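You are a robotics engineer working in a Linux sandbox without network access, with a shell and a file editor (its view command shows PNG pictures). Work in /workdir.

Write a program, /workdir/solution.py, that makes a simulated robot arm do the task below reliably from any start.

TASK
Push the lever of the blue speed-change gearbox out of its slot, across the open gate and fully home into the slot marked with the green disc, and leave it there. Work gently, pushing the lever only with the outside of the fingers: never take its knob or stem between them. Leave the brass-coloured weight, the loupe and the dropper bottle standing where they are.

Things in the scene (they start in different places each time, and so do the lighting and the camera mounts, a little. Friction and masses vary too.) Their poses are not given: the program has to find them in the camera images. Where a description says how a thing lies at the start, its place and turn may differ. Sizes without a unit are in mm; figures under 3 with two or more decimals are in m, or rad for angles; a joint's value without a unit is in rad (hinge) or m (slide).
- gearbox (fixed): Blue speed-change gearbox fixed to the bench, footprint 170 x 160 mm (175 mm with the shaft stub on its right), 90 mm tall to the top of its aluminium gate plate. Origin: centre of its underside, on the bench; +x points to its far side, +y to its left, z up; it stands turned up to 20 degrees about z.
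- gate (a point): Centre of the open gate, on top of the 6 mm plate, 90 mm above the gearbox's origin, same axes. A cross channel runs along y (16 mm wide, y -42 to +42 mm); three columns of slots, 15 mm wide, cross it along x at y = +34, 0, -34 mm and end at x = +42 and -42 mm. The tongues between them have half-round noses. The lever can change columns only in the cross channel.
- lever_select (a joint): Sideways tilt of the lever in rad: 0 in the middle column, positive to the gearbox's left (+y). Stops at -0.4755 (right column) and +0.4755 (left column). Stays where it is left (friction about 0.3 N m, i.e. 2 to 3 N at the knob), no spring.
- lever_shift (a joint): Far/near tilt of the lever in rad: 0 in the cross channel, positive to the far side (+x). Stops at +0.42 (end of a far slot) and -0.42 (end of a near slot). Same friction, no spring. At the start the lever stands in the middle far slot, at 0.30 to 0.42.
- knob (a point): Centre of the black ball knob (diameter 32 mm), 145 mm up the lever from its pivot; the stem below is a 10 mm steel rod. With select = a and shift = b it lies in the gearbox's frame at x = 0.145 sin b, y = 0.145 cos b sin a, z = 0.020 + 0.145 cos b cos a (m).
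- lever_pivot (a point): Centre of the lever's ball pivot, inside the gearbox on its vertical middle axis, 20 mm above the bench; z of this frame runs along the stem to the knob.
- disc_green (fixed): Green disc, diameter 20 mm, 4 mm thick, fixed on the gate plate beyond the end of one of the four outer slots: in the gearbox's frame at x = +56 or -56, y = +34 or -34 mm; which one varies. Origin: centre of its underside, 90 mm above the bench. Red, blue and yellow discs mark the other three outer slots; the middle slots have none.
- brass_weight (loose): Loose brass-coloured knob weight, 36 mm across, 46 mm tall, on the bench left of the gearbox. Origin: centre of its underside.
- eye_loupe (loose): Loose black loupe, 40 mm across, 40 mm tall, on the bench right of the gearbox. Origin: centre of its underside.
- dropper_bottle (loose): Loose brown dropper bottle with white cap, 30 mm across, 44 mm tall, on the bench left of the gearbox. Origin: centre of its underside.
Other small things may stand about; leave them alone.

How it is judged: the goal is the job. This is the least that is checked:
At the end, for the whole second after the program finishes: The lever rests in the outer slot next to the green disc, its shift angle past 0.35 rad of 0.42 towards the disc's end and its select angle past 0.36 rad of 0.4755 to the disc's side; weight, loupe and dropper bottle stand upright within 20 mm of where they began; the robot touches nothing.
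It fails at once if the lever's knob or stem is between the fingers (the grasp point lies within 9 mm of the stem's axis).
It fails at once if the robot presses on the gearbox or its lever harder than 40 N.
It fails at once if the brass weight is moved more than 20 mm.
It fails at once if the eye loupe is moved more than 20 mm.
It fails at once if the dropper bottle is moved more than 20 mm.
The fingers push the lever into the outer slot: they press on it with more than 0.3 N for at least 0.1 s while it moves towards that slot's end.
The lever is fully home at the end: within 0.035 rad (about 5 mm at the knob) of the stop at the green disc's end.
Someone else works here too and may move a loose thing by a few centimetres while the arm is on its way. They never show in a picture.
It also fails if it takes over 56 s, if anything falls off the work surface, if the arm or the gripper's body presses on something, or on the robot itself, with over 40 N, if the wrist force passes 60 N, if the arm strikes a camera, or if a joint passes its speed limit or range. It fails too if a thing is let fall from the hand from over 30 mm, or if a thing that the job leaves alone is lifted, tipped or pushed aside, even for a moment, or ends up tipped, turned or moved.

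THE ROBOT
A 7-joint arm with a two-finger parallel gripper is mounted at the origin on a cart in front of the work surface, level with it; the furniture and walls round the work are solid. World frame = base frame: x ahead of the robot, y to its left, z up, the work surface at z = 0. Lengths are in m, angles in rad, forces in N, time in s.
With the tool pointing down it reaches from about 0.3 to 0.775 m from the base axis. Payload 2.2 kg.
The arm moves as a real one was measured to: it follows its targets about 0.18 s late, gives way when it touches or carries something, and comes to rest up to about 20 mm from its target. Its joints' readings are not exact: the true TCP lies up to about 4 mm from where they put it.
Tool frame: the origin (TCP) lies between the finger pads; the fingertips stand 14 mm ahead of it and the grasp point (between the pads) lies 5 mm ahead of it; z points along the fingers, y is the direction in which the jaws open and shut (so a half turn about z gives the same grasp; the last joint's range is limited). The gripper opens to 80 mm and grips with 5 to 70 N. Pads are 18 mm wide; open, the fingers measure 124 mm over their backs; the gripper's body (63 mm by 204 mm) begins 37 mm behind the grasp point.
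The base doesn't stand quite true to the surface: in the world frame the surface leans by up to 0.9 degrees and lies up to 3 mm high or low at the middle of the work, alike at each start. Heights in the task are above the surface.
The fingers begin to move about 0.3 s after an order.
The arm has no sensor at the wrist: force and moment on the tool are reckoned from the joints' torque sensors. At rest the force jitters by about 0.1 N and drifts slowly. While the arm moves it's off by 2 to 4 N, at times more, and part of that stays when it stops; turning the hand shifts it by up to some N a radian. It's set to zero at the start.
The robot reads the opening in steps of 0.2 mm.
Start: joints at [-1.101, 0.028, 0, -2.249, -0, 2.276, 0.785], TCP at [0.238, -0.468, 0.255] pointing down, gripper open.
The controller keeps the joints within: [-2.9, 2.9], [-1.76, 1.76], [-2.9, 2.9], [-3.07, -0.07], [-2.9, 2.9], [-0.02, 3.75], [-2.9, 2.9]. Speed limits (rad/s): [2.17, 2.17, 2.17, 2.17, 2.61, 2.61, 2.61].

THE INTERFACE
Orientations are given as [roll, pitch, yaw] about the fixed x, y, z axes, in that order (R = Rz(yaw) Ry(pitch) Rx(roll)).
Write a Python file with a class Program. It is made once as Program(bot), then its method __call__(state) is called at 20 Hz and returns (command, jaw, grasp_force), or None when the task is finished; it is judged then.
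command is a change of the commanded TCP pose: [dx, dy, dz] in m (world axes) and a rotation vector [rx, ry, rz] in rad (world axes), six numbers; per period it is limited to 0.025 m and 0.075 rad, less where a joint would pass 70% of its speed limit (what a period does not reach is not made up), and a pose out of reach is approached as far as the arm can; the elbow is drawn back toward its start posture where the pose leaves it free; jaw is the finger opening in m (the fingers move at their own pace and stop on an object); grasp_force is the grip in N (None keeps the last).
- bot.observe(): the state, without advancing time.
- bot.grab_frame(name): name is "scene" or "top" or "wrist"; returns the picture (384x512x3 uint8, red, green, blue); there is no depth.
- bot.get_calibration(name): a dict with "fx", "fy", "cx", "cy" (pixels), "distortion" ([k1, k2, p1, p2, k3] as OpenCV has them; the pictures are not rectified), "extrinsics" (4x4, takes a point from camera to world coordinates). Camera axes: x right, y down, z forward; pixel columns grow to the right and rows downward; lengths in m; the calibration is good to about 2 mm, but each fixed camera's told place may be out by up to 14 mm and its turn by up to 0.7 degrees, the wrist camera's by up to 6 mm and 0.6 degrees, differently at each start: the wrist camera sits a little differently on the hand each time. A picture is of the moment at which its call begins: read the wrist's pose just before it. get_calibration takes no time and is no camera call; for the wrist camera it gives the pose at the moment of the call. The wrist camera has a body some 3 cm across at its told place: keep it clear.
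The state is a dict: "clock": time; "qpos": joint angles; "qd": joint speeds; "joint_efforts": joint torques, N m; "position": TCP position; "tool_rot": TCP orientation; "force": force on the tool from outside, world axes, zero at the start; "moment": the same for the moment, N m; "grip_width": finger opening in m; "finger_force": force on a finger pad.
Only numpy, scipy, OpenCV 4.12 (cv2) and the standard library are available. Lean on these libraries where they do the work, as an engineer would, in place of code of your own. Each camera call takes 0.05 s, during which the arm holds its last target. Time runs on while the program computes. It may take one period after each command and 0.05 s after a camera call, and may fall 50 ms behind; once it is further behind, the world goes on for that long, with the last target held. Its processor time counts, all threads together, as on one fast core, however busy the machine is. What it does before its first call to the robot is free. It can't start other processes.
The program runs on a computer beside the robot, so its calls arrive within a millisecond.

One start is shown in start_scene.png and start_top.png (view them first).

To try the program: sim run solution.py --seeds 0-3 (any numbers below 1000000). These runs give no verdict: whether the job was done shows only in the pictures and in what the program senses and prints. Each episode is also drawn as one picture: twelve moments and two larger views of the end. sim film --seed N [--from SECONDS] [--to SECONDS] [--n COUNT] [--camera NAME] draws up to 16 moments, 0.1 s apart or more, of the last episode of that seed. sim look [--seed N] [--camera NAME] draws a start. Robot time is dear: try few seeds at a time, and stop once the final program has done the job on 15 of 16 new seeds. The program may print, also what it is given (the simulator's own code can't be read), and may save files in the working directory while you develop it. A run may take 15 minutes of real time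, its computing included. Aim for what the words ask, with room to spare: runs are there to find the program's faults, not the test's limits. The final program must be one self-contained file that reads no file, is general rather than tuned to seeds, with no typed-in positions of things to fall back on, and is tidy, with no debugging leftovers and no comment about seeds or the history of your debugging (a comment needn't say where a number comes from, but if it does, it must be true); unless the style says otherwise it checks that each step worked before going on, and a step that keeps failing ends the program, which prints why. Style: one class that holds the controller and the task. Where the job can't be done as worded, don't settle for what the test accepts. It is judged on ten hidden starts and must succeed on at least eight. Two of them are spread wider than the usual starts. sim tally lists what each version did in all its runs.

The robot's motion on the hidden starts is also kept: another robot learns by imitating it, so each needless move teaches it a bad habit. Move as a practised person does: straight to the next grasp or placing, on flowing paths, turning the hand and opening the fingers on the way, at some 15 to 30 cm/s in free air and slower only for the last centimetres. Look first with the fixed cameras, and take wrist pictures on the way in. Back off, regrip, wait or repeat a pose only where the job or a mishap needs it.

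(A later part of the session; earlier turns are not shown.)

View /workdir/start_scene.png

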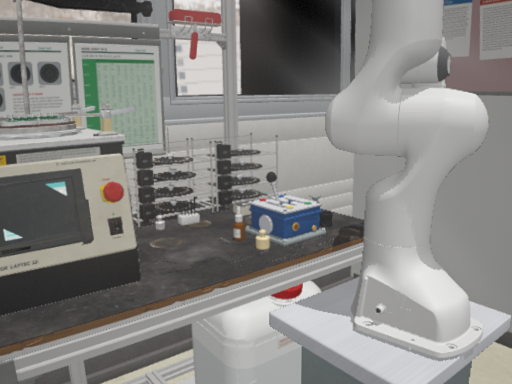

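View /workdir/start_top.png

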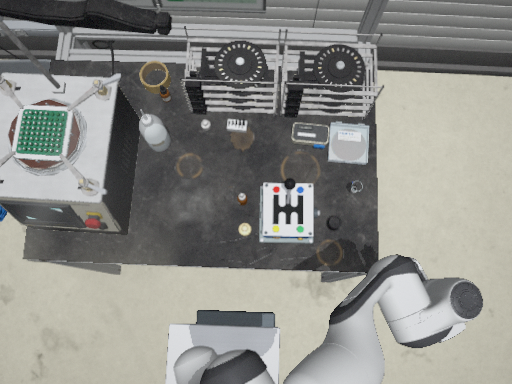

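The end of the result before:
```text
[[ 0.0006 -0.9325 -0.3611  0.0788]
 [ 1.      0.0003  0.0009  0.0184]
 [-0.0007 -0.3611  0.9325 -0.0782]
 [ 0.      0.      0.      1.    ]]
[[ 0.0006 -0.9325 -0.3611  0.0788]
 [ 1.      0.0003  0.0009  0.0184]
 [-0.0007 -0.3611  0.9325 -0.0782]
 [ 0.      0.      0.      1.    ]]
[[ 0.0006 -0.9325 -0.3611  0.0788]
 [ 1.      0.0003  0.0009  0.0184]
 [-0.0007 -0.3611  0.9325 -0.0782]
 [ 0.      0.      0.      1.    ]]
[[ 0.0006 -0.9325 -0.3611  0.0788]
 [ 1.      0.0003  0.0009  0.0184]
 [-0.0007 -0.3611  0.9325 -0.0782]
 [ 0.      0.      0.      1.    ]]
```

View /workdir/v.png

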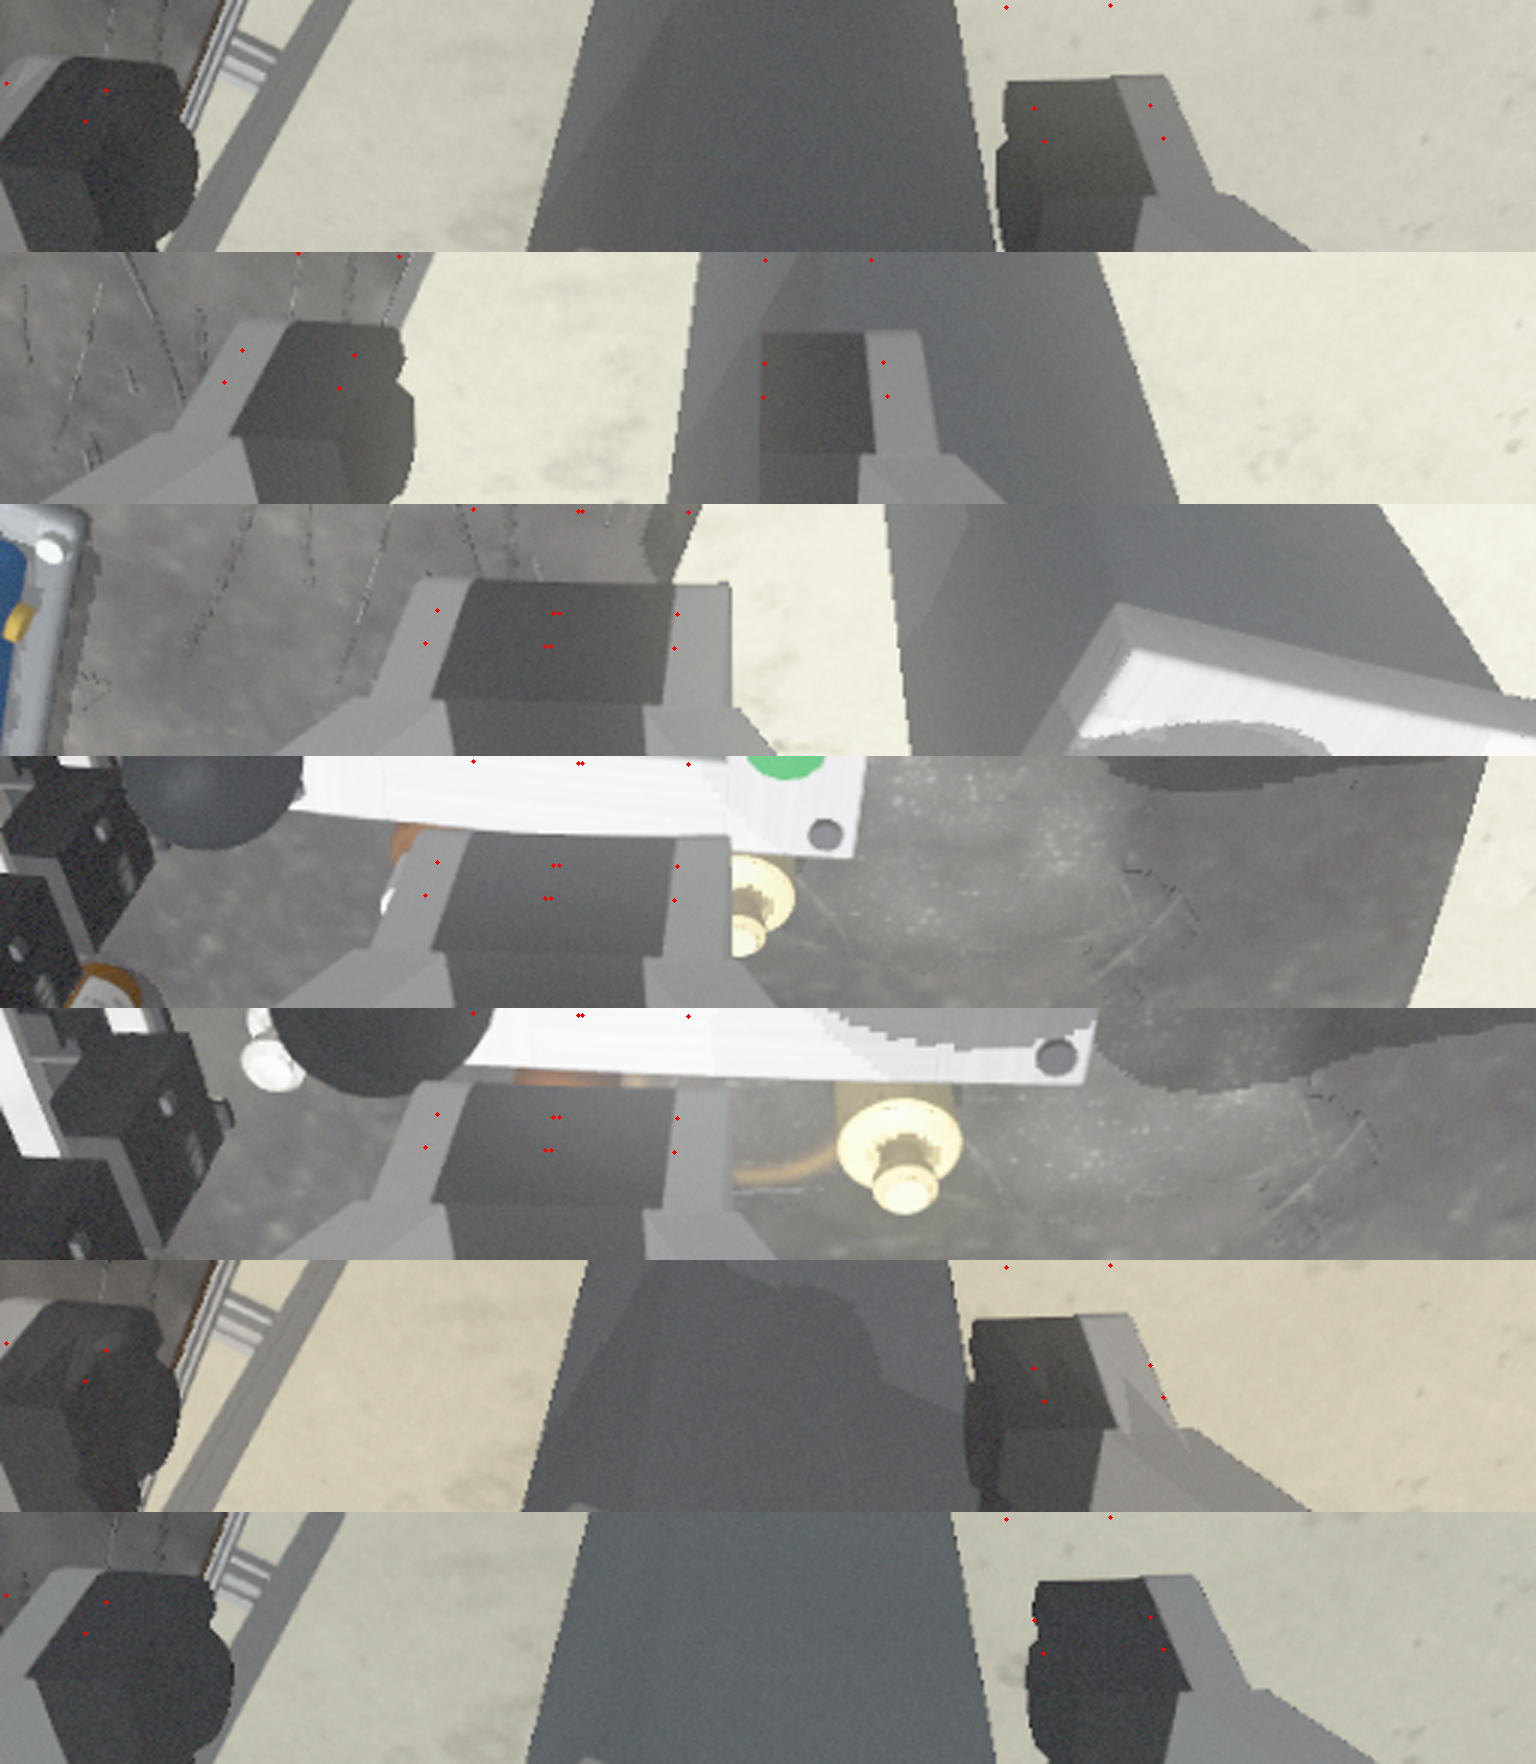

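```bash
cd /workdir; for s in $(seq 0 49); do f=$(sim look --seed $s --camera wrist | awk '{print $2}'); mv $f looks/wrist_$s.png; done
cat > t4.py <<'E'
import cv2,pickle,numpy as np,glob
from explore import *
from scipy.optimize import minimize
from scipy.ndimage import map_coordinates as mc
np.set_printoptions(precision=2,suppress=True,linewidth=160)
log,fr=pickle.load(open('d/e_603.pkl','rb'))
W=[f for f in fr if f[0]=='wrist']
def tool(st):
    T=np.eye(4);T[:3,:3]=Rot.from_euler('xyz',st['tool_rot']).as_matrix();T[:3,3]=st['position'];return T
c=dict(W[0][2]); c['extrinsics']=np.linalg.inv(tool(W[0][1]))@c['extrinsics']
def grads(im):
    g=cv2.GaussianBlur(np.log(im.mean(2).astype(np.float32)+10),(0,0),1.2)
    return cv2.Sobel(g,-1,1,0)/8,cv2.Sobel(g,-1,0,1)/8
def model(m,w):
    xf,y0,z0,z1,yb,yo=m; u=np.linspace(.1,.9,10); P=[];k=[]
    for s in(-1,1):
        P+= [np.c_[u*0+xf,y0+s*(w/2+yb)+0*u,z0+(z1-z0)*u],np.c_[u*0+xf,y0+s*(w/2+yo)+0*u,z0+(z1-z0)*u],np.c_[u*0+xf,y0+s*(w/2+yo*u),z1+0*u],np.c_[u*0+xf,y0+s*(w/2+yb*u),z0+0*u]]
        k+=[(s,0,0),(1,0,1),(0,1,1),(0,1,1)]
    return np.vstack(P)/1000,np.repeat(k,10,0)
def score(m,F):
    t=0
    for w,(gx,gy) in F:
        P,k=model(m,w); uv=proj(c,P).T[::-1]
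        v=k[:,0]*mc(gx,uv,order=1)+k[:,1]*mc(gy,uv,order=1)
        v=np.where(k[:,2],abs(v),v); t+=np.tanh(v/.1).mean()
    return t/len(F)
F=[(f[1]['grip_width']*1000,grads(f[3])) for f in W]
m0=np.array([5.9,0,-6.7,7.3,9.5,14])
best=min((minimize(lambda m:-score(m,F),m0+[0,y,0,0,0,0],method='Nelder-Mead',options=dict(initial_simplex=m0+[0,y,0,0,0,0]+np.vstack([np.zeros(6),np.eye(6)*.5]))) for y in(-1,0,.5,1)),key=lambda r:r.fun)
m=best.x;print(m,best.fun)
rows=[]
def draw(im,m,w):
    big=cv2.resize((255*(im[300:,:,::-1]/255.)**.6).astype(np.uint8),None,fx=3,fy=3,interpolation=cv2.INTER_CUBIC)
    for p in (proj(c,model(m,w)[0])-[0,300])*3+1: cv2.circle(big,tuple(int(v) for v in p),1,(0,0,255),-1)
    rows.append(big)
for i in(0,6): draw(W[i][3],m,F[i][0])
g=np.arange(-9,9.1,.5); D=np.stack(np.meshgrid(g,g,g,indexing='ij'),-1).reshape(-1,3)
P,k=model(m,80.6); uv=proj(c,P[None]+D[:,None]/1000).astype(np.float32)
out=[]
for s in range(50):
    im=cv2.imread('looks/wrist_%d.png'%s)[:,:,::-1]; gx,gy=grads(im)
    f=lambda a:np.vstack([cv2.remap(a,u,None,1) for u in np.array_split(uv,4)])
    v=k[:,0]*f(gx)+k[:,1]*f(gy); v=np.tanh(np.where(k[:,2],abs(v),v)/.1).mean(1)
    d=D[v.argmax()]; out.append(d); print(s,d,v.max().round(2))
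    if s in(2,3,4,5): draw(im,m+[d[0],d[1],d[2],d[2],0,0],80.6)
out=np.array(out);print(out.mean(0),np.median(out,0),out.std(0))
cv2.imwrite('v.png',np.vstack(rows))
E
python3 t4.py
```

View /workdir/v.png

```text
[ 5.73 -0.1  -6.79  7.95  9.28 14.3 ] -0.6183204055178888
0 [-0.5  3.5  1.5] 0.67
1 [ 0.  -2.5  3. ] 0.57
2 [-1.5  1.5  3.5] 0.77
3 [3.5 1.5 1. ] 0.63
4 [3.5 1.5 8. ] 0.73
5 [6.5 2.5 6.5] 0.79
6 [ 3.  3. -1.] 0.79
7 [ 2.5 -0.5  2.5] 0.64
8 [ 1.5 -1.   2. ] 0.64
9 [2.5 3.5 2. ] 0.78
10 [-1.  -2.5  6. ] 0.67
11 [-2.   2.5  5. ] 0.74
12 [5. 1. 0.] 0.73
13 [2.5 4.  1. ] 0.67
14 [0.5 2.5 1.5] 0.69
15 [ 1.5 -3.   3. ] 0.58
16 [0. 0. 0.] 0.62
17 [6.5 0.  0. ] 0.59
18 [ 0.  2. -1.] 0.68
19 [ 1.  -2.   3.5] 0.65
20 [3.5 1.5 1. ] 0.62
21 [4.5 1.  2.5] 0.84
22 [0. 2. 5.] 0.75
23 [ 2.   1.5 -1.5] 0.72
24 [ 6.5 -3.   6.5] 0.64
25 [-0.5 -2.   3. ] 0.63
26 [-1.5  0.   1.5] 0.78
27 [2.5 4.5 6. ] 0.84
28 [ 4.5 -1.5  6.5] 0.69
29 [-0.5  2.   0. ] 0.7
30 [-1.   1.5  5. ] 0.75
31 [6. 5. 3.] 0.76
32 [3.5 0.5 1. ] 0.73
33 [8. 1. 5.] 0.74
34 [-1.  -1.5  2.5] 0.68
35 [-1.5  2.5  7. ] 0.76
36 [2.5 3.5 6.5] 0.81
37 [ 0.5 -0.5  7. ] 0.84
38 [0.  2.  1.5] 0.78
39 [5.  4.  3.5] 0.81
40 [ 1.5 -2.5  7.5] 0.68
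41 [ 6.5  1.  -0.5] 0.58
42 [ 1.5 -1.   3.5] 0.61
43 [7.  0.5 2.5] 0.66
44 [ 2.5 -2.5  0. ] 0.6
45 [-0.5  0.5  5. ] 0.78
46 [6.  1.  3.5] 0.65
47 [4.5 0.  8. ] 0.72
48 [ 7.5 -2.5  5.5] 0.71
49 [5.5 3.5 3. ] 0.64
[2.4  0.79 3.17] [2.5 1.  3. ] [2.79 2.14 2.58]
```

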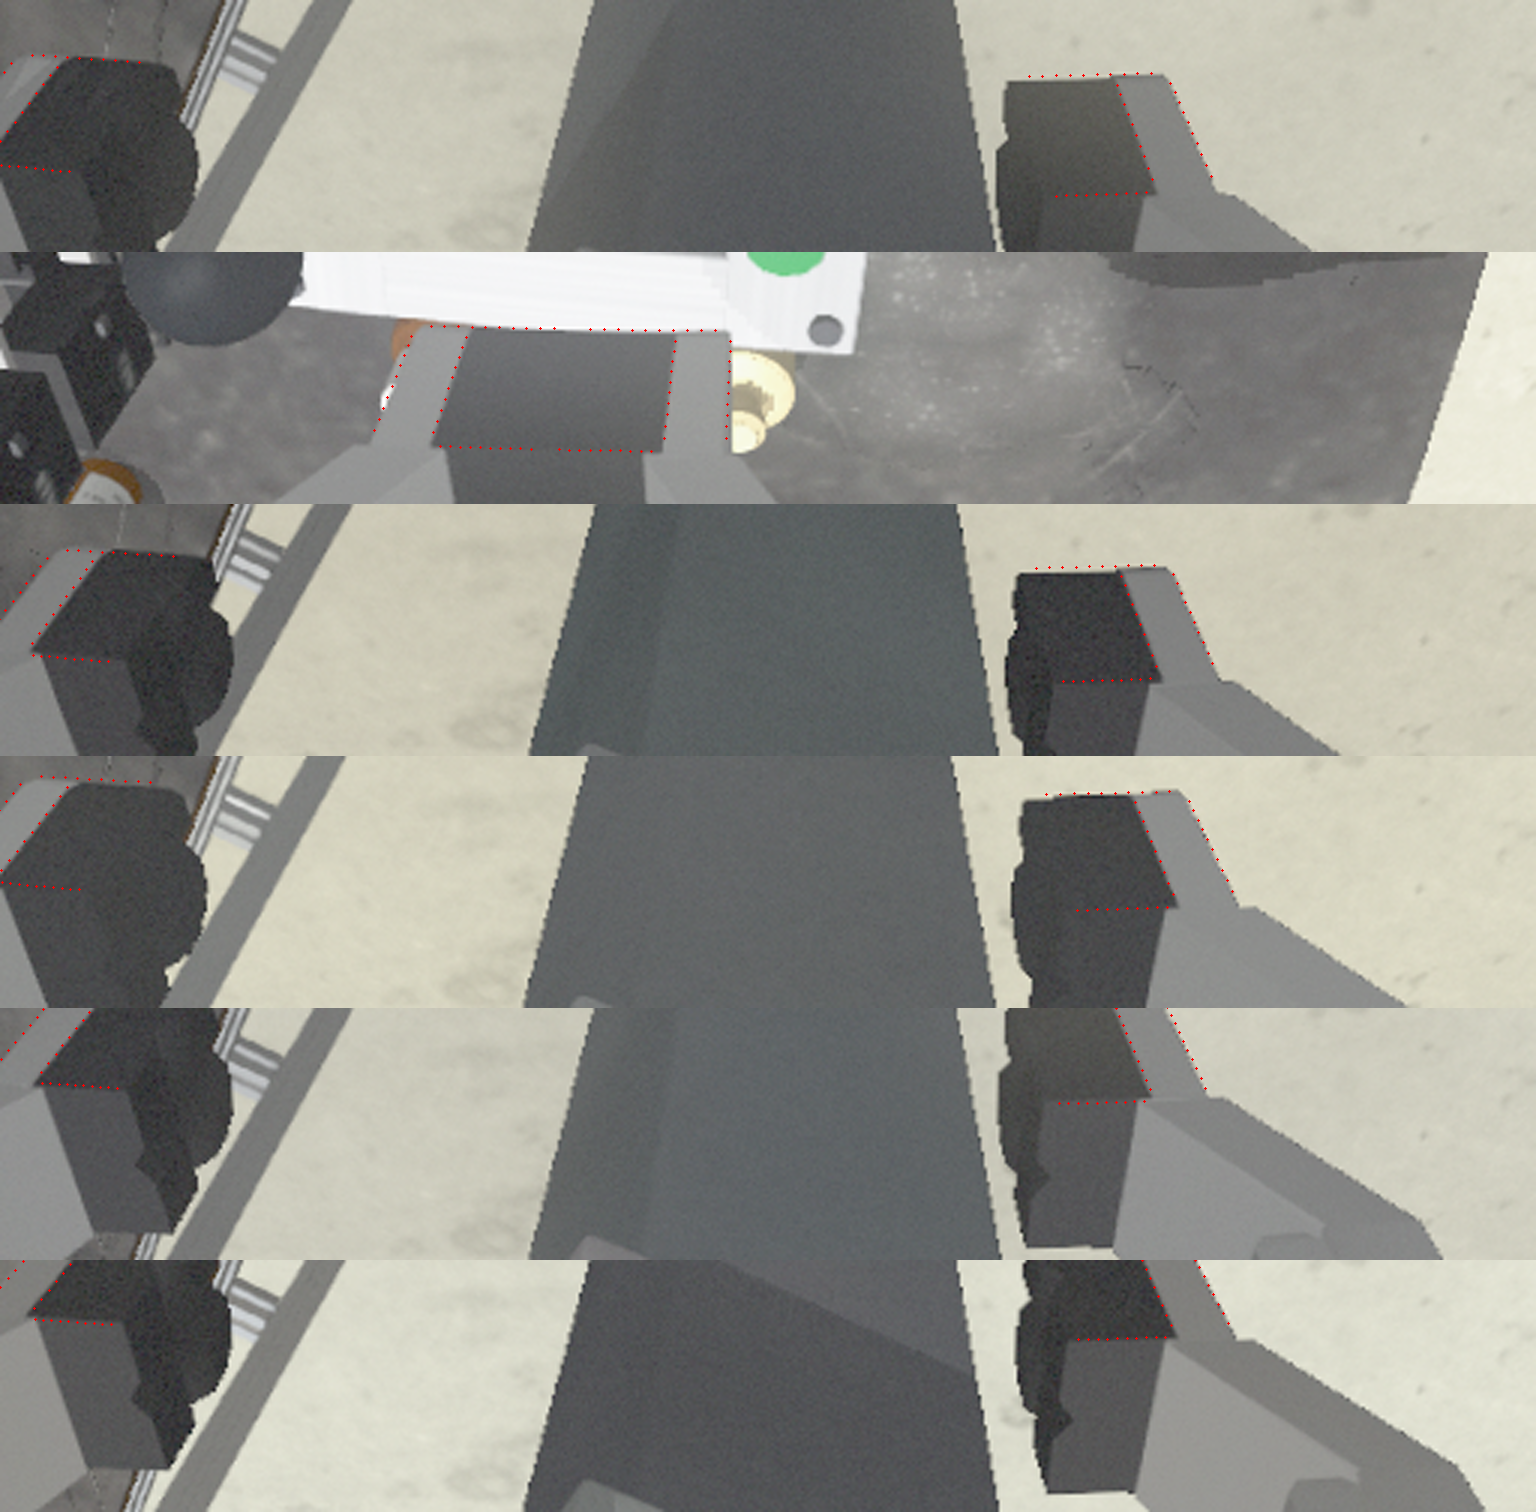

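```bash
cd /workdir; cat > solution.py <<'E'
"""Shift the gearbox lever into the slot with the green disc, pushing with shut fingers.

The top camera finds the gearbox and the green disc. The wrist camera, calibrated on the
fingertips, refines the gearbox's pose on the way in and reads the lever's angles. Three
pushes on the knob follow: out to the cross channel, across to the column, home into the slot.

Paths are laid out in the gearbox's frame. A lever state is [shift, select], so that index 0
moves the knob along that frame's x and index 1 along its y.
"""
from collections import deque
from itertools import permutations

import cv2
import numpy as np
from scipy.interpolate import BPoly
from scipy.optimize import least_squares
from scipy.spatial.transform import Rotation, Slerp

# Gearbox
PLATE_Z, DISC_Z, PIVOT_Z = 0.090, 0.092, 0.020
LEVER_LENGTH, KNOB_RADIUS, DISC_RADIUS = 0.145, 0.016, 0.010
STOPS = np.array([0.42, 0.4755])
DISCS = np.array([[0.056, 0.034], [0.056, -0.034], [-0.056, 0.034], [-0.056, -0.034]])
HUES = {"red": 0, "yellow": 27, "green": 66, "blue": 108}
IN_CHANNEL, IN_COLUMN, HOME = 0.035, 0.05, 0.02  # tolerances on the lever's angles

# Fingers, in the tool frame
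PAD_X, PAD_ROOT, PAD_TIP, PAD_BACK, FINGER_BACK = 0.0085, -0.0032, 0.0115, 0.0093, 0.0143
CONTACT_Z = 0.007  # where along the fingers the knob's centre rides

# Motion
LAG = 0.18
TRIM_GAIN, ERROR_GAIN, MAX_TRIM = 3.0, 0.3, 0.025
FREE_SPEED, ROUND_SPEED, PUSH_SPEED, TOUCH_SPEED = 0.26, 0.14, 0.07, 0.04
GAP = 0.008  # between finger and knob as a push begins
OVERTRAVEL = 0.002  # commanded past a stop, to seat the lever
PUSH_FORCE_LIMIT, BUMP_FORCE_LIMIT = 14.0, 28.0
MAX_TRIES, TIME_LIMIT = 3, 48.0
MARGIN = 32  # pixels added round a picture so that undistorting it crops nothing


class Program:
    def __init__(self, bot):
        self.bot = bot
        self.state = None
        self.lenses = {}
        self.mount_error = np.zeros(3)  # of the wrist camera, in the tool frame
        self.sightings = deque(maxlen=20)  # (disc index, ray origin, ray direction)
        self.box = None  # the gearbox's pose: x, y, z, roll, pitch, yaw
        self.colours = None  # of the discs, in the order of DISCS
        self.lever = np.array([0.36, 0.0])
        self.side = None  # unit vector from the knob to the side the fingers are on
        self.steps = self.task()

    def __call__(self, state):
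        self.state = state
        return next(self.steps, None)

    # ---------------------------------------------------------------- task

    def task(self):
        try:
            self.find_gearbox()
            self.calibrate_wrist()
            self.start_servo()
            yield from self.approach()
            yield from self.shift_lever()
            print("The lever is home: shift %.3f, select %.3f rad." % tuple(self.lever))
        except RuntimeError as reason:
            print("Giving up:", reason)
            if self.side is not None:
                yield from self.withdraw(guarded=False)

    def next_push(self):
        """The push the lever needs now, as (name, axis, direction, goal); None once it is home."""
        home = np.sign(DISCS[self.colours.index("green")]) * STOPS
        to_go = (home - self.lever) * np.sign(home)
        if to_go[1] < IN_COLUMN:
            return None if to_go[0] < HOME else ("into the slot", 0, np.sign(home[0]), home[0])
        if abs(self.lever[0]) < IN_CHANNEL:
            return "across the gate", 1, np.sign(home[1]), home[1]
        return "to the cross channel", 0, -np.sign(self.lever[0]), 0.0

    def shift_lever(self):
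        """Push, read the lever and choose again, until it is seen home with the hand clear."""
        tries = {}
        while (push := self.next_push()) is not None:
            name, axis, direction, goal = push
            tries[name] = tries.get(name, 0) + 1
            if tries[name] > MAX_TRIES or self.state["clock"] > TIME_LIMIT:
                raise RuntimeError("the lever would not go %s (shift %.2f, select %.2f)"
                                   % (name, *self.lever))
            side = -direction * np.eye(3)[axis]
            if side @ self.side < 0.5 or tries[name] > 1:
                yield from self.go_round(side)
                if axis == 0:
                    self.read_lever()
                if self.next_push() != push:
                    continue
            yield from self.push(axis, direction, goal)
            if self.next_push() is None:
                yield from self.withdraw()
                if not any(self.read_lever() for _ in range(MAX_TRIES)):
                    raise RuntimeError("the knob cannot be seen to check that it is home")

    def approach(self):
        """One curve from the start, in from the gearbox's right, down to behind the knob."""
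        side = np.array([1.0, 0.0, 0.0])
        # Far out, the hand leans back to keep its long body off the furniture behind the work.
        reach = self.to_world(self.beside_knob(self.lever, side, GAP), self.box)[0]
        hand = self.hand_rotation(np.interp(reach, [0.62, 0.68], [0.0, 0.42]))
        start, first_guess = self.point, self.beside_knob(self.lever, side, GAP, hand)
        path = self.curve(start, [0.0, -0.12, start[2] + 0.02],
                          first_guess + [0.012, -0.07, 0.05], first_guess)
        turn = Slerp([0, 1], Rotation.concatenate([self.hand, hand]))
        last_look, knob_seen, shift = -1.0, False, np.zeros(3)
        for done, point in self.sweep(path, FREE_SPEED, 0.0, TOUCH_SPEED):
            left = np.linalg.norm(point - first_guess)
            if 0.03 < left < 0.20 and self.state["clock"] > last_look + 0.24:
                last_look = self.state["clock"]
                knob_seen |= self.read_lever()
            if left < 0.03 and not knob_seen:
                raise RuntimeError("the wrist camera did not find the gate and the knob")
            shift += 0.3 * (self.beside_knob(self.lever, side, GAP, hand) - first_guess - shift)
            yield self.servo(point + shift, turn(self.ease(done / 0.9)))
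        self.side = side

    def go_round(self, side):
        """Loop round the knob to its given side, arriving headed for it, the hand upright."""
        if side @ self.side < -0.5:
            yield from self.go_round(np.cross(side, [0.0, 0.0, 1.0]))
        end = self.beside_knob(self.lever, side, GAP)
        path = self.curve(self.point, self.point + 0.024 * self.side + 0.012 * side,
                          end + 0.016 * self.side + 0.020 * side, end)
        turn = Slerp([0, 1], Rotation.concatenate([self.hand, self.hand_rotation()]))
        for done, point in self.sweep(path, ROUND_SPEED, 0.0, TOUCH_SPEED):
            yield self.servo(point, turn(self.ease(done)))
        self.side = side

    def push(self, axis, direction, goal):
        """Carry the knob along its arc until one of the lever's angles reaches the goal.

        Progress is the knob's travel in metres. The slack is how much farther the fingers
        have gone than the knob is seen to have, and is added to the end of the stroke.
        """
        start, step = self.lever.copy(), direction * np.eye(2)[axis] / LEVER_LENGTH
        stroke = abs(goal - start[axis]) * LEVER_LENGTH
        in_view = self.side[1] > -0.5  # the fingers hide the knob from its right side
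        overtravel = OVERTRAVEL if goal else 0.0
        # Raising the lever, the fingers climb as the knob rolls, so that they do not rub it down.
        climb = 0.0 if goal else KNOB_RADIUS / LEVER_LENGTH

        def point_at(travel):
            moved = max(travel, 0.0)
            rise = climb * np.clip(moved - stroke / 2, -stroke / 2, stroke / 2)
            return self.beside_knob(start + step * moved, self.side, moved - travel, self.hand, rise)

        travels = np.linspace(-GAP, stroke + 0.02, 40)
        along = [-self.side @ point_at(travel) for travel in travels]
        free_force = self.state["force"]
        travel, slack, speed = -GAP, 0.0, TOUCH_SPEED
        clock = self.state["clock"] - 0.05
        last_look, deadline = clock, clock + 4.0
        while clock < deadline:
            reached = np.interp(-self.side @ self.to_box(self.state["position"]), along, travels)
            if in_view and 0.3 < reached / stroke < 0.9 and clock > last_look + 0.2:
                last_look = clock
                if self.read_lever():
                    seen = direction * (self.lever[axis] - start[axis]) * LEVER_LENGTH
                    slack = np.clip(reached - seen, -0.008, 0.008)
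            end = stroke + slack + overtravel
            load = np.linalg.norm(self.state["force"] - free_force)
            if reached > end - 0.001 or load > PUSH_FORCE_LIMIT:
                break
            elapsed, clock = self.state["clock"] - clock, self.state["clock"]
            speed = min(speed + 0.1 * elapsed, PUSH_SPEED, 0.01 + 4.0 * max(end - travel, 0.0))
            travel = min(travel + speed * elapsed, end)
            if travel == end:
                deadline = min(deadline, clock + 2 * LAG)
            yield self.servo(point_at(travel), self.hand)
        if not (in_view and self.read_lever()):
            self.lever = np.clip(start + step * max(reached - slack, 0.0), -STOPS, STOPS)

    def withdraw(self, guarded=True):
        """Draw back from the knob and rise clear of it."""
        back, up = 0.018 * self.side, np.array([0.0, 0.0, 0.06])
        path = self.curve(self.point, self.point + back, self.point + back + up / 3,
                          self.point + back + up)
        for _, point in self.sweep(path, FREE_SPEED, 0.0, 0.0):
            yield self.servo(point, self.hand, guarded)
        for _ in range(round(LAG / 0.05)):
            yield self.servo(self.point, self.hand, guarded)

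    # ------------------------------------------------------------ geometry

    @staticmethod
    def knob_centre(lever):
        shift, select = np.moveaxis(lever, -1, 0)
        stem = np.stack([np.sin(shift), np.cos(shift) * np.sin(select),
                         np.cos(shift) * np.cos(select)], axis=-1)
        return LEVER_LENGTH * stem + [0.0, 0.0, PIVOT_Z]

    @staticmethod
    def hand_rotation(lean=0.0):
        """Fingers down with their backs to the far and near sides, the camera on the right."""
        return Rotation.from_euler("xzy", [np.pi, -np.pi / 2, -lean])

    def beside_knob(self, lever, side, gap, hand=None, rise=0.0):
        """Where the TCP is when the shut fingers' outside stands a gap from the knob."""
        half_width = abs(side) @ [FINGER_BACK, PAD_X, 0.0]
        offset = side * (KNOB_RADIUS + half_width + gap) + [0.0, 0.0, CONTACT_Z + rise]
        if hand is not None:
            offset = (hand * self.hand_rotation().inv()).apply(offset)
        return self.knob_centre(lever) + offset

    @staticmethod
    def to_world(points, box):
        return Rotation.from_euler("xyz", box[3:]).apply(points) + box[:3]

    def to_box(self, point):
        return Rotation.from_euler("xyz", self.box[3:]).inv().apply(point - self.box[:3])

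    @staticmethod
    def curve(*controls):
        """Points along a Bezier curve."""
        return BPoly(np.array(controls)[:, None, :], [0, 1])(np.linspace(0, 1, 80))

    @staticmethod
    def ease(x):
        x = np.clip(x, 0.0, 1.0)
        return x * x * (3 - 2 * x)

    # ---------------------------------------------------------- controller

    def start_servo(self):
        self.target = self.state["position"].copy()
        self.target_rotation = Rotation.from_euler("xyz", self.state["tool_rot"])
        self.point = self.to_box(self.target)
        self.hand = Rotation.from_euler("xyz", self.box[3:]).inv() * self.target_rotation
        self.steady_box = self.box.copy()
        self.trim = np.zeros(3)
        self.trail = deque([np.r_[self.state["clock"] - 0.05, self.target]], maxlen=12)

    def sweep(self, path, top_speed, speed, end_speed, acceleration=0.45):
        """Yield (share done, point) along a path, paced by the clock."""
        marks = np.r_[0.0, np.cumsum(np.linalg.norm(np.diff(path, axis=0), axis=1))]
        gone, clock = 0.0, self.state["clock"] - 0.05
        while gone < marks[-1]:
            elapsed, clock = min(self.state["clock"] - clock, 0.1), self.state["clock"]
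            braking = np.sqrt(end_speed ** 2 + acceleration * (marks[-1] - gone))
            speed = min(speed + acceleration * elapsed, top_speed, braking)
            gone = min(gone + speed * elapsed, marks[-1])
            yield gone / marks[-1], np.array([np.interp(gone, marks, x) for x in path.T])

    def servo(self, point, hand, guarded=True):
        """The command for a pose in the gearbox's frame, trimmed for the arm's sag and friction."""
        if guarded and np.linalg.norm(self.state["force"]) > BUMP_FORCE_LIMIT:
            raise RuntimeError("the hand ran into something")
        self.point, self.hand = point, hand
        self.steady_box += 0.25 * (self.box - self.steady_box)
        position = self.to_world(point, self.steady_box)
        rotation = Rotation.from_euler("xyz", self.steady_box[3:]) * hand

        clock = self.state["clock"]
        elapsed = min(clock - self.trail[-1][0], 0.1)
        self.trail.append(np.r_[clock, position])
        times, *track = np.array(self.trail).T
        error = [np.interp(clock - LAG, times, x) for x in track] - self.state["position"]
        self.trim = np.clip(self.trim + TRIM_GAIN * elapsed * error, -MAX_TRIM, MAX_TRIM)

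        move = self.limit(position + self.trim + ERROR_GAIN * error - self.target, 0.022)
        turn = self.limit((rotation * self.target_rotation.inv()).as_rotvec(), 0.06)
        self.target = self.target + move
        self.target_rotation = Rotation.from_rotvec(turn) * self.target_rotation
        return np.r_[move, turn], 0.0, 10.0

    @staticmethod
    def limit(vector, length):
        return vector * length / max(np.linalg.norm(vector), length)

    # -------------------------------------------------------------- vision

    def picture(self, name):
        """An undistorted picture, with its mask of real pixels, camera matrix and camera pose."""
        state, told = self.bot.observe(), self.bot.get_calibration(name)
        frame = self.bot.grab_frame(name)
        self.state = self.bot.observe()
        if name not in self.lenses:
            matrix = np.array([[told["fx"], 0, told["cx"]], [0, told["fy"], told["cy"]], [0, 0, 1]])
            padded = matrix + [[0, 0, MARGIN], [0, 0, MARGIN], [0, 0, 0]]
            size = (frame.shape[1] + 2 * MARGIN, frame.shape[0] + 2 * MARGIN)
            maps = cv2.initUndistortRectifyMap(matrix, np.asarray(told["distortion"]), None,
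                                               padded, size, cv2.CV_32FC1)
            real = cv2.remap(np.ones(frame.shape[:2], np.uint8), *maps, cv2.INTER_NEAREST)
            self.lenses[name] = maps, real, padded
        maps, real, matrix = self.lenses[name]
        tool = np.eye(4)
        tool[:3, :3] = Rotation.from_euler("xyz", state["tool_rot"]).as_matrix()
        tool[:3, 3] = state["position"]
        pose = np.array(told["extrinsics"])
        if name == "wrist":
            pose[:3, 3] += tool[:3, :3] @ self.mount_error
        image = cv2.remap(frame, *maps, cv2.INTER_LINEAR, borderMode=cv2.BORDER_REPLICATE)
        return {"image": image, "real": real, "matrix": matrix, "pose": pose, "tool": tool}

    @staticmethod
    def project(view, points):
        rays = (points - view["pose"][:3, 3]) @ (view["pose"][:3, :3] @ view["matrix"].T)
        return (rays[..., :2] / rays[..., 2:]).astype(np.float32)

    @staticmethod
    def sample(image, pixels):
        return cv2.remap(image, pixels, None, cv2.INTER_LINEAR)

    @staticmethod
    def grid(*axes):
        return np.stack(np.meshgrid(*axes, indexing="ij"), axis=-1)

    @staticmethod
    def log_grey(view):
        grey = cv2.cvtColor(view["image"], cv2.COLOR_RGB2GRAY).astype(np.float32)
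        return cv2.GaussianBlur(np.log(grey + 10), (0, 0), 1.2)

    @staticmethod
    def colour_strength(image, colour):
        """Saturation, from 0 to 1, of the pixels that have the given colour's hue."""
        hue, saturation, value = cv2.split(cv2.cvtColor(image, cv2.COLOR_RGB2HSV))
        near = abs((hue.astype(int) - HUES[colour] + 90) % 180 - 90) < 14
        return near * (value > 35) * saturation / 255

    def find_gearbox(self):
        """Match the gate's pattern in the top picture and tell the discs' colours."""
        cell, half = 0.003, 24
        plane = self.grid(np.arange(0.28, 0.80, cell), np.arange(-0.5, 0.5, cell), [PLATE_Z])[:, :, 0]
        patch = self.grid(*[np.arange(-half, half + 1) * cell] * 2)
        for _ in range(MAX_TRIES):
            view = self.picture("top")
            whiteness = self.sample(view["image"].min(axis=2), self.project(view, plane))
            matches = []
            for yaw in np.radians(np.arange(-33, 34, 3)):
                x, y = abs(patch @ [np.cos(yaw), np.sin(yaw)]), abs(patch @ [-np.sin(yaw), np.cos(yaw)])
                slots = (x < 0.042) & ((y < 0.0075) | (abs(y - DISCS[0, 1]) < 0.0075))
                discs = np.hypot(x - DISCS[0, 0], y - DISCS[0, 1]) < DISC_RADIUS
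                dark = slots | discs | ((x < 0.008) & (y < 0.042)) | (x > 0.08) | (y > 0.07)
                pattern = cv2.GaussianBlur(np.uint8(255 * ~dark), (0, 0), 0.7)
                scores = cv2.matchTemplate(whiteness, pattern, cv2.TM_CCOEFF_NORMED)
                _, score, _, (column, row) = cv2.minMaxLoc(scores)
                matches.append((score, *plane[row + half, column + half, :2], yaw))
            score, x, y, yaw = max(matches)
            box = np.array([x, y, 0.0, 0.0, 0.0, yaw])

            spot = self.grid(*[np.linspace(-0.006, 0.006, 5)] * 2, [DISC_Z]).reshape(-1, 3)
            spots = np.array([self.to_world(spot + [*disc, 0.0], box) for disc in DISCS])
            seen = self.sample(view["image"], self.project(view, spots))
            votes = {colour: self.colour_strength(seen, colour).mean(axis=1) for colour in HUES}
            order = max(permutations(HUES), key=lambda p: sum(votes[c][i] for i, c in enumerate(p)))
            if score > 0.5 and sum(votes[c][i] > 0.12 for i, c in enumerate(order)) >= 3:
                self.box, self.rough_box, self.colours = box, box.copy(), order
                return
        raise RuntimeError("the top camera did not find the gate and its discs")

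    def calibrate_wrist(self):
        """Find how the wrist camera sits on the hand by fitting the open fingers' edges."""
        view = self.picture("wrist")
        grey, jaw = self.log_grey(view), self.state["grip_width"] / 2
        slope_x, slope_y = cv2.Sobel(grey, -1, 1, 0) / 8, cv2.Sobel(grey, -1, 0, 1) / 8
        share = np.linspace(0.1, 0.9, 8)
        length = PAD_ROOT + share * (PAD_TIP - PAD_ROOT)
        edges = [(slope_x, FINGER_BACK, length), (slope_x, PAD_BACK, length),
                 (slope_y, share * FINGER_BACK, PAD_TIP), (slope_y, share * PAD_BACK, PAD_ROOT)]
        error = np.zeros(3)
        for span, count in ((0.008, 17), (0.001, 7)):
            errors = error + self.grid(*[np.linspace(-span, span, count)] * 3).reshape(-1, 3)
            scores = 0.0
            for slope, y, z in edges:
                points = np.vstack([np.column_stack(np.broadcast_arrays(PAD_X, sign * (jaw + y), z))
                                    for sign in (-1, 1)])
                world = (points - errors[:, None]) @ view["tool"][:3, :3].T + view["tool"][:3, 3]
                strength = abs(self.sample(slope, self.project(view, world)))
                scores += np.tanh(strength / 0.1).mean(axis=1) / len(edges)
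            error = errors[scores.argmax()]
        if scores.max() > 0.4:
            self.mount_error = error

    def refine_gearbox(self, view):
        """Add this picture's discs to the fit of the gearbox's pose; True if it is pinned down."""
        cell, half = 0.0007, 72
        patch = self.grid(*[np.arange(-half, half + 1) * cell] * 2, [DISC_Z])[:, :, 0]
        image = view["image"] * view["real"][..., None]
        for index, (disc, colour) in enumerate(zip(DISCS, self.colours)):
            world = self.to_world(patch.reshape(-1, 3) + [*disc, 0.0], self.box).reshape(patch.shape)
            mask = self.colour_strength(self.sample(image, self.project(view, world)), colour) > 0.3
            for outline in cv2.findContours(np.uint8(mask), cv2.RETR_EXTERNAL, cv2.CHAIN_APPROX_NONE)[0]:
                (column, row), radius = cv2.minEnclosingCircle(outline)
                if (0.9 < radius * cell / DISC_RADIUS < 1.25
                        and cv2.contourArea(outline) > 0.75 * np.pi * radius ** 2):
                    centre = np.r_[disc + (np.array([row, column]) - half) * cell, DISC_Z]
                    origin = view["pose"][:3, 3]
                    self.sightings.append((index, origin, self.to_world(centre, self.box) - origin))
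        if len({sighting[0] for sighting in self.sightings}) < 2:
            return False
        indices, origins, rays = map(np.array, zip(*self.sightings))

        def misfit(box):
            axes = Rotation.from_euler("xyz", box[3:]).as_matrix()
            origin, ray = (origins - box[:3]) @ axes, rays @ axes
            hits = origin[:, :2] + ray[:, :2] * (DISC_Z - origin[:, 2:]) / ray[:, 2:]
            prior = (box - self.rough_box) / [0.03, 0.03, 0.004, 0.008, 0.008, 0.08]
            return np.r_[(hits - DISCS[indices]).ravel() / 0.0007, prior]

        self.box = least_squares(misfit, self.box, loss="soft_l1", x_scale=0.01, max_nfev=12).x
        return True

    def read_lever(self):
        """Update the lever's angles from the knob's outline in a wrist picture; True if found."""
        view = self.picture("wrist")
        if not self.refine_gearbox(view):
            return False
        grey, clear = self.log_grey(view), view["real"].astype(np.float32)
        finger = np.array([[PAD_X, FINGER_BACK, PAD_TIP], [PAD_X, FINGER_BACK, PAD_ROOT],
                           [PAD_X, 0.030, -0.020], [-0.02, 0.030, -0.020]])
        fingers = np.vstack([finger, finger[::-1] * [1, -1, 1]])
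        fingers = self.project(view, fingers @ view["tool"][:3, :3].T + view["tool"][:3, 3])
        cv2.fillPoly(clear, [np.int32(fingers)], 0)
        angles = np.linspace(0, 2 * np.pi, 48, endpoint=False)[:, None]

        def outline_scores(levers, band):
            """How much darker the inside of each lever state's knob outline is than the outside."""
            centres = self.to_world(self.knob_centre(levers), self.box)[:, None]
            sight = centres - view["pose"][:3, 3]
            distance = np.linalg.norm(sight, axis=-1, keepdims=True)
            across = np.cross(sight, view["pose"][:3, 0])
            across /= np.linalg.norm(across, axis=-1, keepdims=True)
            spokes = np.cos(angles) * across + np.sin(angles) * np.cross(sight / distance, across)
            radius = distance * np.tan(np.arcsin(np.minimum(KNOB_RADIUS / distance, 0.9)))
            inner, outer = (self.project(view, centres + spokes * (radius + d)) for d in (-band, band))
            weight = self.sample(clear, inner) * self.sample(clear, outer)
            contrast = np.tanh((self.sample(grey, outer) - self.sample(grey, inner)) / 0.25)
            return (weight * contrast).sum(axis=1) / np.maximum(weight.sum(axis=1), len(angles) / 2)

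        levers = self.grid(np.arange(-0.46, 0.47, 0.02), np.arange(-0.52, 0.53, 0.02)).reshape(-1, 2)
        shift, select = abs(levers.T)
        levers = levers[(shift < 0.13) | (select < 0.09) | (select > 0.39)]
        for band, span in ((0.002, 0.024), (0.001, 0.006), (0.0006, 0.0)):
            scores = outline_scores(levers, band)
            best = levers[scores.argmax()]
            levers = best + self.grid(*[np.linspace(-span, span, 9)] * 2).reshape(-1, 2)
        if scores.max() < 0.4:
            return False
        self.lever = best
        return True
E
cat > devtail.py <<'E'

import pickle, time, os
_P=Program
class Program(_P):
    def __init__(s,bot):
        s.log=[]; s.looks=[]; s.out=[]; super().__init__(bot)
    def __call__(s,st):
        t=time.process_time(); r=super().__call__(st); t=time.process_time()-t
        if r is None:
            f='d/r_%d_%d.pkl'%(s.box[0]*1000,s.box[1]*1000); print(f)
            pickle.dump(dict(log=s.log,looks=s.looks,colours=s.colours,mount=s.mount_error,rough=s.rough_box),open(f,'wb'))
            print('rough',s.rough_box.round(3),'box',s.box.round(4),'mount',s.mount_error.round(4),s.colours,'cpu',[round(x,3) for x in sorted(l['cpu'] for l in s.log)[-3:]])
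        else: s.log.append(dict(st=s.state,ref=s.trail[-1][1:],target=s.target,trim=s.trim,point=s.point,box=s.box,cpu=t,ph=s.ph))
        return r
    ph='approach'
    def picture(s,n):
        s.v=super().picture(n); return s.v
    def read_lever(s):
        r=super().read_lever()
        s.looks.append(dict(view=s.v,ok=r,lever=s.lever.copy(),box=s.box.copy(),t=s.state['clock'],ph=s.ph,n=len(s.sightings)))
        return r
    def push(s,*a):
        s.ph='push'; t=s.state['clock']; l=s.lever.copy(); f=s.state['force']; n=len(s.log)
        yield from super().push(*a)
        print('push',a[0],a[1],'t %.2f-%.2f'%(t,s.state['clock']),l.round(3),'->',s.lever.round(3),'dF max %.1f'%max([0]+[np.linalg.norm(x['st']['force']-f) for x in s.log[n:]]))
    def go_round(s,*a):
        s.ph='round'; yield from super().go_round(*a)
    def withdraw(s,**a):
        s.ph='out'; yield from super().withdraw(**a)
E
cat > off.py <<'E'
# offline check of the start-picture vision on stored looks
import pickle,cv2,numpy as np,time,solution
d=pickle.load(open('d/p0_37325.pkl','rb'))
class B:
    def observe(s): return d['st']
    def get_calibration(s,n): return d[n][0]
    def grab_frame(s,n): return cv2.imread('looks/%s_%d.png'%(n,s.k))[:,:,::-1].copy()
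b=B()
for k in range(60):
    b.k=k;p=solution.Program(b);t=time.time();p.find_gearbox();t1=time.time()
    if k<50:p.calibrate_wrist()
    print(k,p.box[[0,1,5]].round(3),''.join(c[0] for c in p.colours),(p.mount_error*1000).round(1),round(t1-t,3),round(time.time()-t1,3))
E
python3 off.py
```

```text
0 [ 0.451 -0.074 -0.367] rgyb [ 3.  -3.3  2.7] 0.038 0.027
1 [ 0.547 -0.086  0.314] gbry [2.7 2.7 1. ] 0.033 0.024
2 [ 0.568 -0.026 -0.262] ygrb [ 8.  -3.3 -4. ] 0.033 0.025
3 [ 0.553 -0.026  0.   ] ygrb [-0.7 -1.3  2.7] 0.033 0.025
4 [ 0.544 -0.128 -0.209] gyrb [-0.7 -1.3 -4.3] 0.032 0.024
5 [ 0.55  -0.032 -0.157] bryg [-4.  -2.3 -2.7] 0.033 0.025
6 [ 0.535 -0.005 -0.157] yrgb [ 0.  -3.   4.3] 0.033 0.024
7 [ 0.487 -0.011 -0.209] brgy [ 3.7 -1.  -2.7] 0.032 0.025
8 [0.481 0.01  0.262] yrgb [ 4.7  0.  -2.3] 0.032 0.02
9 [ 0.559 -0.062  0.105] gryb [ 0.3 -3.3  1.7] 0.032 0.021
10 [ 0.499 -0.188 -0.157] bgry [ 7.3  1.  -6. ] 0.032 0.02
11 [ 0.421 -0.113 -0.367] rbgy [ 4.7 -2.3 -1.3] 0.032 0.02
12 [ 0.475 -0.062 -0.262] rygb [-2.3 -0.7  3.7] 0.032 0.021
13 [ 0.472  0.04  -0.157] grby [ 0.3 -3.7  2.7] 0.031 0.024
14 [ 0.508 -0.038  0.209] bgry [ 2.7 -2.7  1.3] 0.032 0.025
15 [ 0.448 -0.08  -0.367] rgby [1.3 3.  0.7] 0.033 0.025
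16 [ 0.589 -0.026 -0.157] bygr [3.  0.  3.3] 0.033 0.025
17 [ 0.457 -0.182 -0.052] byrg [-0.7 -1.3 -0.7] 0.033 0.026
18 [ 0.514  0.04  -0.367] gybr [ 3.  -1.7  4.7] 0.033 0.024
19 [ 0.448  0.082 -0.314] gyrb [1.7 2.3 0.3] 0.033 0.025
20 [ 0.463 -0.041  0.105] yrbg [-0.7 -1.7  2.3] 0.033 0.025
21 [ 0.511 -0.113 -0.314] ybgr [-1.7 -1.   1. ] 0.033 0.026
22 [ 0.418 -0.077  0.052] rgby [ 2.7 -2.  -1.7] 0.033 0.025
23 [ 0.496 -0.11  -0.209] bygr [ 1.  -1.3  4.7] 0.033 0.024
24 [ 0.46  -0.167  0.   ] rbyg [-1.   2.  -6.3] 0.032 0.025
25 [ 0.559 -0.083  0.   ] ygbr [3.  2.3 1.3] 0.033 0.025
26 [ 0.43  -0.212  0.105] rbgy [4.3 0.  2. ] 0.032 0.024
27 [ 0.499 -0.185 -0.105] rygb [ 0.3 -4.3 -2.3] 0.033 0.024
28 [ 0.46  -0.026 -0.262] brgy [-2.   1.7 -2.3] 0.032 0.024
29 [ 0.52  -0.137 -0.209] rbgy [ 3.3 -1.7  3.7] 0.032 0.024
30 [ 0.52 -0.14  0.  ] rbyg [ 4.  -1.7 -2. ] 0.032 0.026
31 [ 0.547 -0.155  0.052] brgy [-3.  -4.7  0.3] 0.033 0.025
32 [ 0.511  0.067 -0.052] yrgb [-1.  -0.3  3. ] 0.032 0.025
33 [ 0.448 -0.116 -0.262] brgy [-5.7 -1.  -0.7] 0.032 0.024
34 [ 0.538 -0.011  0.105] bgyr [3.7 1.7 1.3] 0.032 0.024
35 [ 0.433 -0.179  0.314] bryg [ 4.3 -2.7 -3.3] 0.031 0.023
36 [ 0.451 -0.074 -0.105] gybr [ 0.  -3.3 -2.3] 0.032 0.023
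37 [ 0.511 -0.161  0.157] rgyb [ 2.3  0.7 -3.3] 0.031 0.023
38 [ 0.421 -0.164  0.   ] gyrb [ 2.7 -2.   2. ] 0.032 0.025
39 [ 0.493 -0.002 -0.209] ygrb [-2.  -3.7 -0.3] 0.032 0.024
40 [ 0.496 -0.095 -0.471] bryg [ 1.7  2.7 -4.3] 0.032 0.023
41 [0.49  0.058 0.209] rbgy [-0.7 -2.3  0.3] 0.031 0.023
42 [ 0.508 -0.086  0.052] rgyb [ 4.3  0.  -3.3] 0.031 0.024
43 [ 0.487 -0.059 -0.262] rbgy [-4.  -0.7  0.7] 0.032 0.023
44 [ 0.469 -0.056  0.262] ybgr [0.3 2.7 3.7] 0.031 0.024
45 [ 0.526 -0.131  0.209] gyrb [ 3.3 -0.3 -1.3] 0.031 0.024
46 [ 0.499 -0.149  0.052] rbyg [-3.3 -0.7  0.3] 0.032 0.026
47 [ 0.493 -0.152 -0.367] rygb [-1.7  0.3 -4.3] 0.032 0.026
48 [ 0.505 -0.11   0.157] rbyg [-4.3  2.7 -2.7] 0.033 0.026
49 [ 0.415 -0.14   0.   ] rgby [-2.7 -3.3  0.7] 0.033 0.027
50 [ 0.496 -0.029  0.314] brgy [0. 0. 0.] 0.033 0.0
51 [ 0.466 -0.029 -0.105] brgy [0. 0. 0.] 0.032 0.0
52 [ 0.538 -0.083 -0.314] gyrb [0. 0. 0.] 0.033 0.0
53 [0.526 0.058 0.105] gbyr [0. 0. 0.] 0.034 0.0
54 [ 0.568 -0.005  0.052] rygb [0. 0. 0.] 0.034 0.0
55 [ 0.502  0.091 -0.052] ybrg [0. 0. 0.] 0.034 0.0
56 [ 0.55  -0.143  0.262] yrbg [0. 0. 0.] 0.034 0.0
57 [ 0.52  -0.167 -0.209] gryb [0. 0. 0.] 0.034 0.0
58 [ 0.478  0.001 -0.209] ygbr [0. 0. 0.] 0.034 0.0
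59 [ 0.412 -0.056  0.   ] grby [0. 0. 0.] 0.034 0.0
```

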